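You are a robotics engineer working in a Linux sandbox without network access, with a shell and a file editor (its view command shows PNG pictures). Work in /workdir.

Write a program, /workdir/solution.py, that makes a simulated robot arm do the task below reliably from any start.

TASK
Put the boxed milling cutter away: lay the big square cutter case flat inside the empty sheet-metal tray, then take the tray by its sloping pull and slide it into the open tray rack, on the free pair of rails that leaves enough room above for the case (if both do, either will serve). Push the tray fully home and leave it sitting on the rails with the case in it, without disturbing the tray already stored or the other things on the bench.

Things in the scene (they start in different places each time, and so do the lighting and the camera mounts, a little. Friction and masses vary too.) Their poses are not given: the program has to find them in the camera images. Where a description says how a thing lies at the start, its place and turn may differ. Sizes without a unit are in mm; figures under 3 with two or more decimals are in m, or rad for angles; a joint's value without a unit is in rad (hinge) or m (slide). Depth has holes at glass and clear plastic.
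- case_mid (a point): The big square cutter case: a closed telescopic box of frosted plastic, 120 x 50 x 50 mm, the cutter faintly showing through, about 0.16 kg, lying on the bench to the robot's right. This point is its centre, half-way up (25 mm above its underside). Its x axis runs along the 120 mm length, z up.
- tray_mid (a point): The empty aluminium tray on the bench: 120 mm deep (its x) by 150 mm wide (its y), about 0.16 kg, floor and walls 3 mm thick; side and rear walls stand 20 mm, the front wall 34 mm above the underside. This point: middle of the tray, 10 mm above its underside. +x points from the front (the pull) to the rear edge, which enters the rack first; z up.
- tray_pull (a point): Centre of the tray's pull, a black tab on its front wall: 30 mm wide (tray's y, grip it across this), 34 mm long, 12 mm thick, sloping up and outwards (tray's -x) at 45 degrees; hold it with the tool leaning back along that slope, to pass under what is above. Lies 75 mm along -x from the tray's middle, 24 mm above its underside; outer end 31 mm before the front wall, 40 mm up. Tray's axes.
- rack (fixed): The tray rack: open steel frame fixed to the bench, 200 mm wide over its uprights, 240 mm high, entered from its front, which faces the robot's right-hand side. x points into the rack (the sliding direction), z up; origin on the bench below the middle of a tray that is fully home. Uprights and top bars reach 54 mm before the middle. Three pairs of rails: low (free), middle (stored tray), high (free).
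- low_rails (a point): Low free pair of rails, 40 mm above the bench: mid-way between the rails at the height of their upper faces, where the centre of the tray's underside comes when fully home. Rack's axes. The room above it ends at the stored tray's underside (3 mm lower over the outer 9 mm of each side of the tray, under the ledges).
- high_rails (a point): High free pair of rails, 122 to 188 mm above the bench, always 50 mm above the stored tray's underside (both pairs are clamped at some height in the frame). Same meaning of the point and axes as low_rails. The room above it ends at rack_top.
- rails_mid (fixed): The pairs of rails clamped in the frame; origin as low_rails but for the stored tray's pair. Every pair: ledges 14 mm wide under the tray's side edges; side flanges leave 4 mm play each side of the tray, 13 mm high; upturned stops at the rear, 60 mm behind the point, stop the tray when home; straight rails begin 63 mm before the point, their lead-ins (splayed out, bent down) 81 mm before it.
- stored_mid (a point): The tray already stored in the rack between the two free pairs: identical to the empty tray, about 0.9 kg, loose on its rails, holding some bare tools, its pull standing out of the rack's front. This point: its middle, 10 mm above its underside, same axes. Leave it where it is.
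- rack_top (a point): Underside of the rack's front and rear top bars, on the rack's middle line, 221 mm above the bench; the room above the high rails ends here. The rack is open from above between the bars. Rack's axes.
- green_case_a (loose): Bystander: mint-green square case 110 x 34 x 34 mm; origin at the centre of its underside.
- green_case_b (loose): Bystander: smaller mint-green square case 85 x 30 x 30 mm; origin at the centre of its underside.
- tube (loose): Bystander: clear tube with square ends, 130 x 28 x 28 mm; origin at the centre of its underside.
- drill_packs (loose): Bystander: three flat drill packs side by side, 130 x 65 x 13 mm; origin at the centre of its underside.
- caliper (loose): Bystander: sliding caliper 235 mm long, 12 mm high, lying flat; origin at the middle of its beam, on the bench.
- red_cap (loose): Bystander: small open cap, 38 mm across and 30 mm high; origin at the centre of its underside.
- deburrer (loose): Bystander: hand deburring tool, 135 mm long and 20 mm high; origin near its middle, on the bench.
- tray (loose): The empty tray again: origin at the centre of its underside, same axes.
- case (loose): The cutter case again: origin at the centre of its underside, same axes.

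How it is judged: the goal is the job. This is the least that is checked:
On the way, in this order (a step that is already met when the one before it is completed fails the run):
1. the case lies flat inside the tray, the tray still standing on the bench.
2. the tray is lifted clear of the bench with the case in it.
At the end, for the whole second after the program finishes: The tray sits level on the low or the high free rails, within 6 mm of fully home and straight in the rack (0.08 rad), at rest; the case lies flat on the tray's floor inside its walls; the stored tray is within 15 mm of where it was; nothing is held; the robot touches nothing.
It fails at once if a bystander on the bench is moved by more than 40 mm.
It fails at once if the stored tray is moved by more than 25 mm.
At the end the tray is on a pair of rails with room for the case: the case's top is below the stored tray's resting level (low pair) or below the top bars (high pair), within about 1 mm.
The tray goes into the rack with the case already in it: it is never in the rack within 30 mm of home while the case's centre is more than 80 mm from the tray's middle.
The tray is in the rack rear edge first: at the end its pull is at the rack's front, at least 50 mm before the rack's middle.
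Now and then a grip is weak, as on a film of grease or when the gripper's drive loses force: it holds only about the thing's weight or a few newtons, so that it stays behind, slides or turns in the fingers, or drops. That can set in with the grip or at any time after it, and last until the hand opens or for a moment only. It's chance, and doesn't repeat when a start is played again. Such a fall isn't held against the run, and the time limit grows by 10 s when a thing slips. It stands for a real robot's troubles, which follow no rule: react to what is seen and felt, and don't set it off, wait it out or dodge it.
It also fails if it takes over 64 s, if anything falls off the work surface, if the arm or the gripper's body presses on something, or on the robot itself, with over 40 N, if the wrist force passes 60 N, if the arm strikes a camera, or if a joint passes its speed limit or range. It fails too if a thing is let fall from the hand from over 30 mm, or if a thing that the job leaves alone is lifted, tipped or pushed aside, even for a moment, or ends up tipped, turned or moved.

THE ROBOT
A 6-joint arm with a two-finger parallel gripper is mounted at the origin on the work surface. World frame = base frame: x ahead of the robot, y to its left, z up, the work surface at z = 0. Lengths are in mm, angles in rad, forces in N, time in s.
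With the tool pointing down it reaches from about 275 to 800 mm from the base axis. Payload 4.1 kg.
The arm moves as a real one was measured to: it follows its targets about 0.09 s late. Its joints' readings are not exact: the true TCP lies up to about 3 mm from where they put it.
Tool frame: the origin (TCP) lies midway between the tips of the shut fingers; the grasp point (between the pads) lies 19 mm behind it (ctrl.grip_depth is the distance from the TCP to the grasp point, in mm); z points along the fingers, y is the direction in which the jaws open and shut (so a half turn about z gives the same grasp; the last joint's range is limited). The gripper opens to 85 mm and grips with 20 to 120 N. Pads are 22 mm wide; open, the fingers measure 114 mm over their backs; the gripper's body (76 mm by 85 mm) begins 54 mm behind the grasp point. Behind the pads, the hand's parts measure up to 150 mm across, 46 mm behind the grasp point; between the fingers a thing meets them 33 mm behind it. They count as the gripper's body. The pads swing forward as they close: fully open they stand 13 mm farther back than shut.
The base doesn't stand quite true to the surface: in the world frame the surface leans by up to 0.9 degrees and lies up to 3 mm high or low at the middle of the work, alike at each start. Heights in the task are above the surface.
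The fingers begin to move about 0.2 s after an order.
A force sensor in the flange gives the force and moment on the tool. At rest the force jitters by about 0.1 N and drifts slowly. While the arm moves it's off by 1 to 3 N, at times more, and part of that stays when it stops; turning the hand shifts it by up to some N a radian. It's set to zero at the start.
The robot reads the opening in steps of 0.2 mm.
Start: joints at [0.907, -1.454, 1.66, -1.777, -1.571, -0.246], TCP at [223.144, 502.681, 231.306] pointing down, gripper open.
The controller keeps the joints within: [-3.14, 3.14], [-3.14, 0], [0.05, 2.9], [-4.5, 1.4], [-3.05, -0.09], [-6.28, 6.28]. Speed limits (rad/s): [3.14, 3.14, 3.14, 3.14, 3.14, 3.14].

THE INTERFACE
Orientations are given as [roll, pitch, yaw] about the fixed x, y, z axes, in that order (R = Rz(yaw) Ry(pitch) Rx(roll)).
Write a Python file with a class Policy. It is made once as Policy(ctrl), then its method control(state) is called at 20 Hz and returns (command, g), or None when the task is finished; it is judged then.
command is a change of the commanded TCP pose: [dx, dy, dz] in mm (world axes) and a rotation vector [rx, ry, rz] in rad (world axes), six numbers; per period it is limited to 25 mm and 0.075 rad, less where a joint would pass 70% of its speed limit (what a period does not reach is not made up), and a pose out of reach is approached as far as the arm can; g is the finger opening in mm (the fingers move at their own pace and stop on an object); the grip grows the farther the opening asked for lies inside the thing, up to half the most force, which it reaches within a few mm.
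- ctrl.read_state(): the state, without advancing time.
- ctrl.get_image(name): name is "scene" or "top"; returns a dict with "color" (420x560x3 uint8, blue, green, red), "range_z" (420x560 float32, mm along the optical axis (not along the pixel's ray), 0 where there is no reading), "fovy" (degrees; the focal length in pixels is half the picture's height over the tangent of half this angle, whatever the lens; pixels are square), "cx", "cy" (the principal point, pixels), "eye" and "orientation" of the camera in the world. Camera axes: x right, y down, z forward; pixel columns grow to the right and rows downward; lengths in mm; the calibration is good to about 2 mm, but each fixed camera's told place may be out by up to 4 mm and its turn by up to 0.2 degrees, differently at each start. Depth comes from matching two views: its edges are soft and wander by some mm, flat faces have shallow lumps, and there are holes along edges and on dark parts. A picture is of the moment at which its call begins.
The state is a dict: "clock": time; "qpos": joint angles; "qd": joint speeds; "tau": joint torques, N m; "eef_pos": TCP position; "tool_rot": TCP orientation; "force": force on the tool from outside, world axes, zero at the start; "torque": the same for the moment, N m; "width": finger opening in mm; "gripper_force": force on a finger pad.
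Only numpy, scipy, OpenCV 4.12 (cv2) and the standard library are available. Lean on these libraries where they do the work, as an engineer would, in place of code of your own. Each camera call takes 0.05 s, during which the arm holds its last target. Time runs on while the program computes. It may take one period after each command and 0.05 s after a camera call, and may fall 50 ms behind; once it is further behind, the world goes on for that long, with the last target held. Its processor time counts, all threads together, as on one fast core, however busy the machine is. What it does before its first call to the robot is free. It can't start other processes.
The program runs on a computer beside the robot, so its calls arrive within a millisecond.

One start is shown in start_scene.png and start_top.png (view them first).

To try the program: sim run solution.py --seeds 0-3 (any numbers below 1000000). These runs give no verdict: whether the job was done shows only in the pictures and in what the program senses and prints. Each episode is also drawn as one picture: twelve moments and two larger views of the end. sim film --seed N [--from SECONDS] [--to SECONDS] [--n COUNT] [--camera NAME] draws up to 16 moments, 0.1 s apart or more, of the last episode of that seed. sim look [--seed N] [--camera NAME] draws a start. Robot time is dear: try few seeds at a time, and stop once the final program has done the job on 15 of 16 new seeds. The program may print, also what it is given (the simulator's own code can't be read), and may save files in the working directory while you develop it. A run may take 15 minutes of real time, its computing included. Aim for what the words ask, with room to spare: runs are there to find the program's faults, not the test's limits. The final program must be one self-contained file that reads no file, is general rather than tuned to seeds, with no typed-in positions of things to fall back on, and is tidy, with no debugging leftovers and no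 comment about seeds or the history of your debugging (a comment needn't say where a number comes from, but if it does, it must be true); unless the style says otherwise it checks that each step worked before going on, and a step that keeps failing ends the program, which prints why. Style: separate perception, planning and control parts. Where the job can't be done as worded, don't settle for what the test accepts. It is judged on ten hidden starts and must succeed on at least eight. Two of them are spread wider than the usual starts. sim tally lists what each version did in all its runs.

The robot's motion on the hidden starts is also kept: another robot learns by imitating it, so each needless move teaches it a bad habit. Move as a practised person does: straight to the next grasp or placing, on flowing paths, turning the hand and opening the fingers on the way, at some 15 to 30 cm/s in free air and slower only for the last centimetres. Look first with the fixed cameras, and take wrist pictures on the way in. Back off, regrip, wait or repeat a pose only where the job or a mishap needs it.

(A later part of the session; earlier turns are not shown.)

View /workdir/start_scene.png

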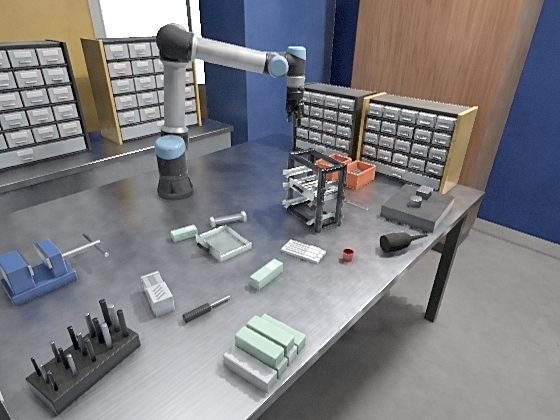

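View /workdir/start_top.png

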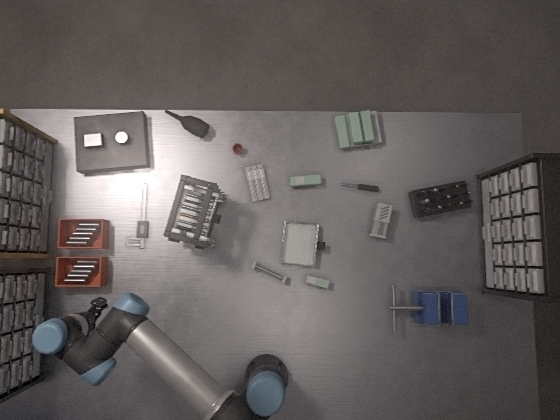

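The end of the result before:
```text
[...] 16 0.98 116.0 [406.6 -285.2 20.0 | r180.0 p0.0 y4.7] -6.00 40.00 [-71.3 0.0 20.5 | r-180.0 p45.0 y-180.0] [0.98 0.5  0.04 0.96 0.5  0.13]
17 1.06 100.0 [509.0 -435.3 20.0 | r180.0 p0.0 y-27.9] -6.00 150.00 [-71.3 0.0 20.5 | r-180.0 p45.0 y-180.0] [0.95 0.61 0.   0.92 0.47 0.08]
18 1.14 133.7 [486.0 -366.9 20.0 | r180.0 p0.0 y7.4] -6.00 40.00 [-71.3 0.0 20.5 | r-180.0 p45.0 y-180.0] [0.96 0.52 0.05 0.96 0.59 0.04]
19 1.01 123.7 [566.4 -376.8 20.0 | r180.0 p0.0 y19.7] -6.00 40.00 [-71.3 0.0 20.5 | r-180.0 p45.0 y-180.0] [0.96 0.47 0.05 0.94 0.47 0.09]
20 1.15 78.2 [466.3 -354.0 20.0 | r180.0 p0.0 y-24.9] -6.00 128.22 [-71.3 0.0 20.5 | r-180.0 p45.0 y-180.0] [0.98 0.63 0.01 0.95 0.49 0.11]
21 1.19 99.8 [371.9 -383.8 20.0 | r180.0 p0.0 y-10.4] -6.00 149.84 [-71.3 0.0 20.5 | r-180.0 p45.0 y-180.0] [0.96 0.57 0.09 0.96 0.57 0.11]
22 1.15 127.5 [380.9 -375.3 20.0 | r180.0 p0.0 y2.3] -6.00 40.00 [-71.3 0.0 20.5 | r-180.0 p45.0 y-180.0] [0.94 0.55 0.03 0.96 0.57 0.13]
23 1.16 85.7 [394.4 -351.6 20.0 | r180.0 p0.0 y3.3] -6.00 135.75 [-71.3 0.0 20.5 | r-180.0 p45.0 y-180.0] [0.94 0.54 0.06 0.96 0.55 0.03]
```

```bash
cd /workdir; sim run dev.py --seeds 10-13
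```

```text
seed 10: ran (16.85 s, 0.6 s of it while the program computed)
  peaks (forces smoothed over 0.04 s; joint_speed as a share of its limit): {'wrist_N': 24.93, 'joint_speed': 0.38}
  printed:
    0.00 start 117.34 [561.2 283.4 0.0 | r0.0 p0.0 y64.1] [438.9 8.2 0.0 | r0.0 p0.0 y103.9] [448.9 -256.8 0.0 | r0.0 p0.0 y22.6] 40.00
    0.00 to case [0.0 0.0 20.0 | r180.0 p0.0 y0.0] [-6.0 0.0 4.0 | r0.0 p0.0 y-90.0]
    6.03 held ([-0.1 2.5 -0.0 | r2.2 p0.1 y-0.5] 0.97) ([1.4 5.5 -10.3 | r7.1 p-3.3 y1.7] 0.60)
    6.88 laid True 1.08 [-0.1 -0.1 -0.8 | r0.0 p-0.0 y0.0]
    6.97 confirm 0.95 0.93 [439.2 8.1 0.0 | r0.0 p0.0 y103.6] [-6.8 1.6 2.8 | r-4.6 p-1.0 y-89.7]
    7.12 to pull [-71.3 -0.0 20.5 | r-180.0 p45.0 y-180.0]
    9.72 confirm 0.95 0.95 [438.9 8.8 0.0 | r0.0 p0.0 y104.1] [-5.5 -0.2 1.5 | r-1.2 p-2.7 y-89.9]
    11.68 carried True [0.7  0.8  0.86] 28.73
    11.68 loaded 0.96 0.97 [-0.1 1.3 -1.7 | r-0.5 p0.9 y-0.2] [-5.4 -0.4 3.0 | r0.0 p0.0 y-89.2]
    13.88 pushed True [1.0 -0.1 0.5 | r0.1 p0.1 y-0.1]
    13.97 mishap
    Mishap: the hand struck something
    15.07 found [560.2 284.0 42.5 | r-1.9 p-1.1 y62.9] [-4.4 -3.7 11.7 | r-3.4 p6.6 y90.6]
    Stopped: the case is out of the tray, and the tray is not on the bench
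seed 11: ran (16.31 s, 0.26 s of it while the program computed)
  peaks (forces smoothed over 0.04 s; joint_speed as a share of its limit): {'wrist_N': 30.72, 'joint_speed': 0.26}
  printed:
    0.00 start 76.40 [434.1 285.7 0.0 | r0.0 p0.0 y60.9] [433.5 -28.5 0.0 | r0.0 p0.0 y84.5] [473.7 -429.6 0.0 | r0.0 p0.0 y166.6] 126.40
    0.00 to case [0.0 0.0 20.0 | r-180.0 p0.0 y-180.0] [-6.0 0.0 4.0 | r0.0 p0.0 y90.0]
    7.21 held ([-0.7 2.4 0.7 | r0.4 p-2.2 y1.8] 0.94) ([0.7 -0.1 -4.7 | r-5.0 p-6.7 y2.7] 0.61)
    8.06 laid True 1.79 [-0.1 -0.0 -0.8 | r0.0 p-0.0 y0.0]
    8.16 confirm 0.94 0.92 [432.7 -28.9 0.0 | r0.0 p0.0 y84.8] [-9.8 -0.5 2.8 | r5.6 p2.8 y87.8]
    8.31 mishap
    Mishap: the case is not lying flat in the tray
    9.36 confirm 0.98 0.93 [432.3 -28.5 0.0 | r0.0 p0.0 y85.1] [-9.3 -1.4 2.0 | r-0.5 p2.6 y88.8]
    9.36 to pull [-71.3 0.0 20.5 | r-180.0 p45.0 y-180.0]
    11.46 mishap
    Mishap: the hand struck something
    12.21 confirm 0.97 0.94 [433.6 -27.7 0.0 | r0.0 p0.0 y85.3] [-8.8 -0.6 2.1 | r-0.4 p2.8 y89.6]
    12.21 to pull [-71.3 0.0 20.5 | r-180.0 p45.0 y-180.0]
    12.86 mishap
    Mishap: the hand struck something
    13.61 confirm 0.98 0.90 [433.8 -27.9 0.0 | r0.0 p0.0 y85.0] [-7.5 0.8 2.1 | r-1.5 p1.5 y89.8]
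    13.61 to pull [-71.3 0.0 20.5 | r-180.0 p45.0 y-180.0]
    14.26 mishap
    Mishap: the hand struck something
    Stopped: too many mishaps
seed 12: ran (17.32 s, 0.32 s of it while the program computed)
  peaks (forces smoothed over 0.04 s; joint_speed as a share of its limit): {'wrist_N': 12.84, 'joint_speed': 0.33}
  printed:
    0.00 start 116.08 [436.3 179.9 0.0 | r0.0 p0.0 y64.9] [582.8 -138.0 0.0 | r0.0 p0.0 y66.1] [482.3 -330.0 0.0 | r0.0 p0.0 y162.4] 40.00
    0.00 to case [0.0 0.0 20.0 | r-180.0 p0.0 y-180.0] [-6.0 0.0 4.0 | r0.0 p0.0 y90.0]
    6.37 held ([0.4 -1.0 0.2 | r-1.4 p-1.6 y1.4] 0.97) ([2.4 -1.7 -3.3 | r-2.0 p-6.6 y1.1] 0.56)
    7.22 laid True 2.07 [-0.1 -0.0 -0.7 | r0.0 p-0.0 y0.0]
    7.32 confirm 0.97 0.94 [582.7 -138.2 0.0 | r0.0 p0.0 y66.0] [-4.1 -1.2 2.7 | r-0.8 p0.3 y92.2]
    7.47 to pull [-71.3 0.0 20.5 | r-180.0 p45.0 y-180.0]
    10.07 confirm 0.97 0.92 [582.8 -138.1 0.0 | r0.0 p0.0 y65.8] [-3.6 -1.2 1.9 | r0.1 p1.9 y90.1]
    12.37 carried True [0.7  0.85 0.9 ] 28.73
    12.37 loaded 0.97 0.97 [1.2 -0.5 -1.9 | r-0.7 p0.7 y0.1] [-4.3 -0.3 3.0 | r0.0 p0.0 y90.2]
    14.52 pushed True [1.3 0.1 1.1 | r0.0 p0.1 y0.0]
    14.82 lowered [1.0 0.2 -0.6 | r0.0 p0.1 y0.0]
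    15.92 loaded 0.97 0.94 [0.6 3.8 -0.8 | r0.3 p-0.6 y2.0] [-4.4 -0.5 3.0 | r0.0 p0.0 y90.7]
    Done: the tray is home with the case in it.
seed 13: ran (18.22 s, 0.32 s of it while the program computed)
  peaks (forces smoothed over 0.04 s; joint_speed as a share of its limit): {'wrist_N': 13.91, 'joint_speed': 0.25}
  printed:
    0.00 start 111.91 [558.8 146.9 0.0 | r0.0 p0.0 y66.9] [484.7 18.1 0.0 | r0.0 p0.0 y62.5] [541.7 -432.5 0.0 | r0.0 p0.0 y177.4] 40.00
    0.00 to case [0.0 0.0 35.0 | r-180.0 p0.0 y-180.0] [-25.0 0.0 4.0 | r0.0 p0.0 y90.0]
    7.47 held ([1.7 1.0 0.5 | r1.5 p-0.8 y1.1] 0.96) ([1.0 1.0 -1.2 | r3.2 p0.9 y-0.5] 0.93)
    8.32 laid True 1.02 [-0.1 0.0 -0.8 | r-0.0 p-0.0 y-0.0]
    8.42 confirm 0.93 0.92 [483.2 18.1 0.0 | r0.0 p0.0 y62.4] [-28.0 0.7 2.8 | r6.2 p1.1 y93.1]
    8.62 mishap
    Mishap: the case is not lying flat in the tray
    9.62 confirm 0.99 0.95 [483.4 18.3 0.0 | r0.0 p0.0 y62.3] [-24.1 0.3 3.4 | r-0.0 p-0.3 y89.9]
    9.62 to pull [-71.3 0.0 20.5 | r-180.0 p45.0 y-180.0]
    12.02 confirm 0.94 0.90 [484.1 17.2 0.0 | r0.0 p0.0 y63.0] [-25.0 1.4 1.8 | r1.8 p1.2 y88.3]
    13.27 carried True [0.75 0.86 0.96] 28.56
    13.27 loaded 0.97 0.97 [0.5 -0.3 -2.1 | r-0.0 p1.4 y0.2] [-24.9 1.8 3.0 | r0.0 p0.0 y88.7]
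    15.47 pushed True [1.2 -0.0 0.9 | r0.0 p0.1 y-0.0]
    15.72 lowered [0.8 -0.1 -0.3 | r-0.0 p0.1 y-0.0]
    16.82 loaded 0.96 0.97 [-0.7 -1.8 0.1 | r-0.9 p0.5 y-0.4] [-24.7 5.7 3.0 | r0.0 p0.0 y89.2]
    Done: the tray is home with the case in it.
seed 10 drawn, picture: /workdir/pics/film_29_10.png
seed 11 drawn, picture: /workdir/pics/film_29_11.png
seed 12 drawn, picture: /workdir/pics/film_29_12.png
seed 13 drawn, picture: /workdir/pics/film_29_13.png
4 run
```

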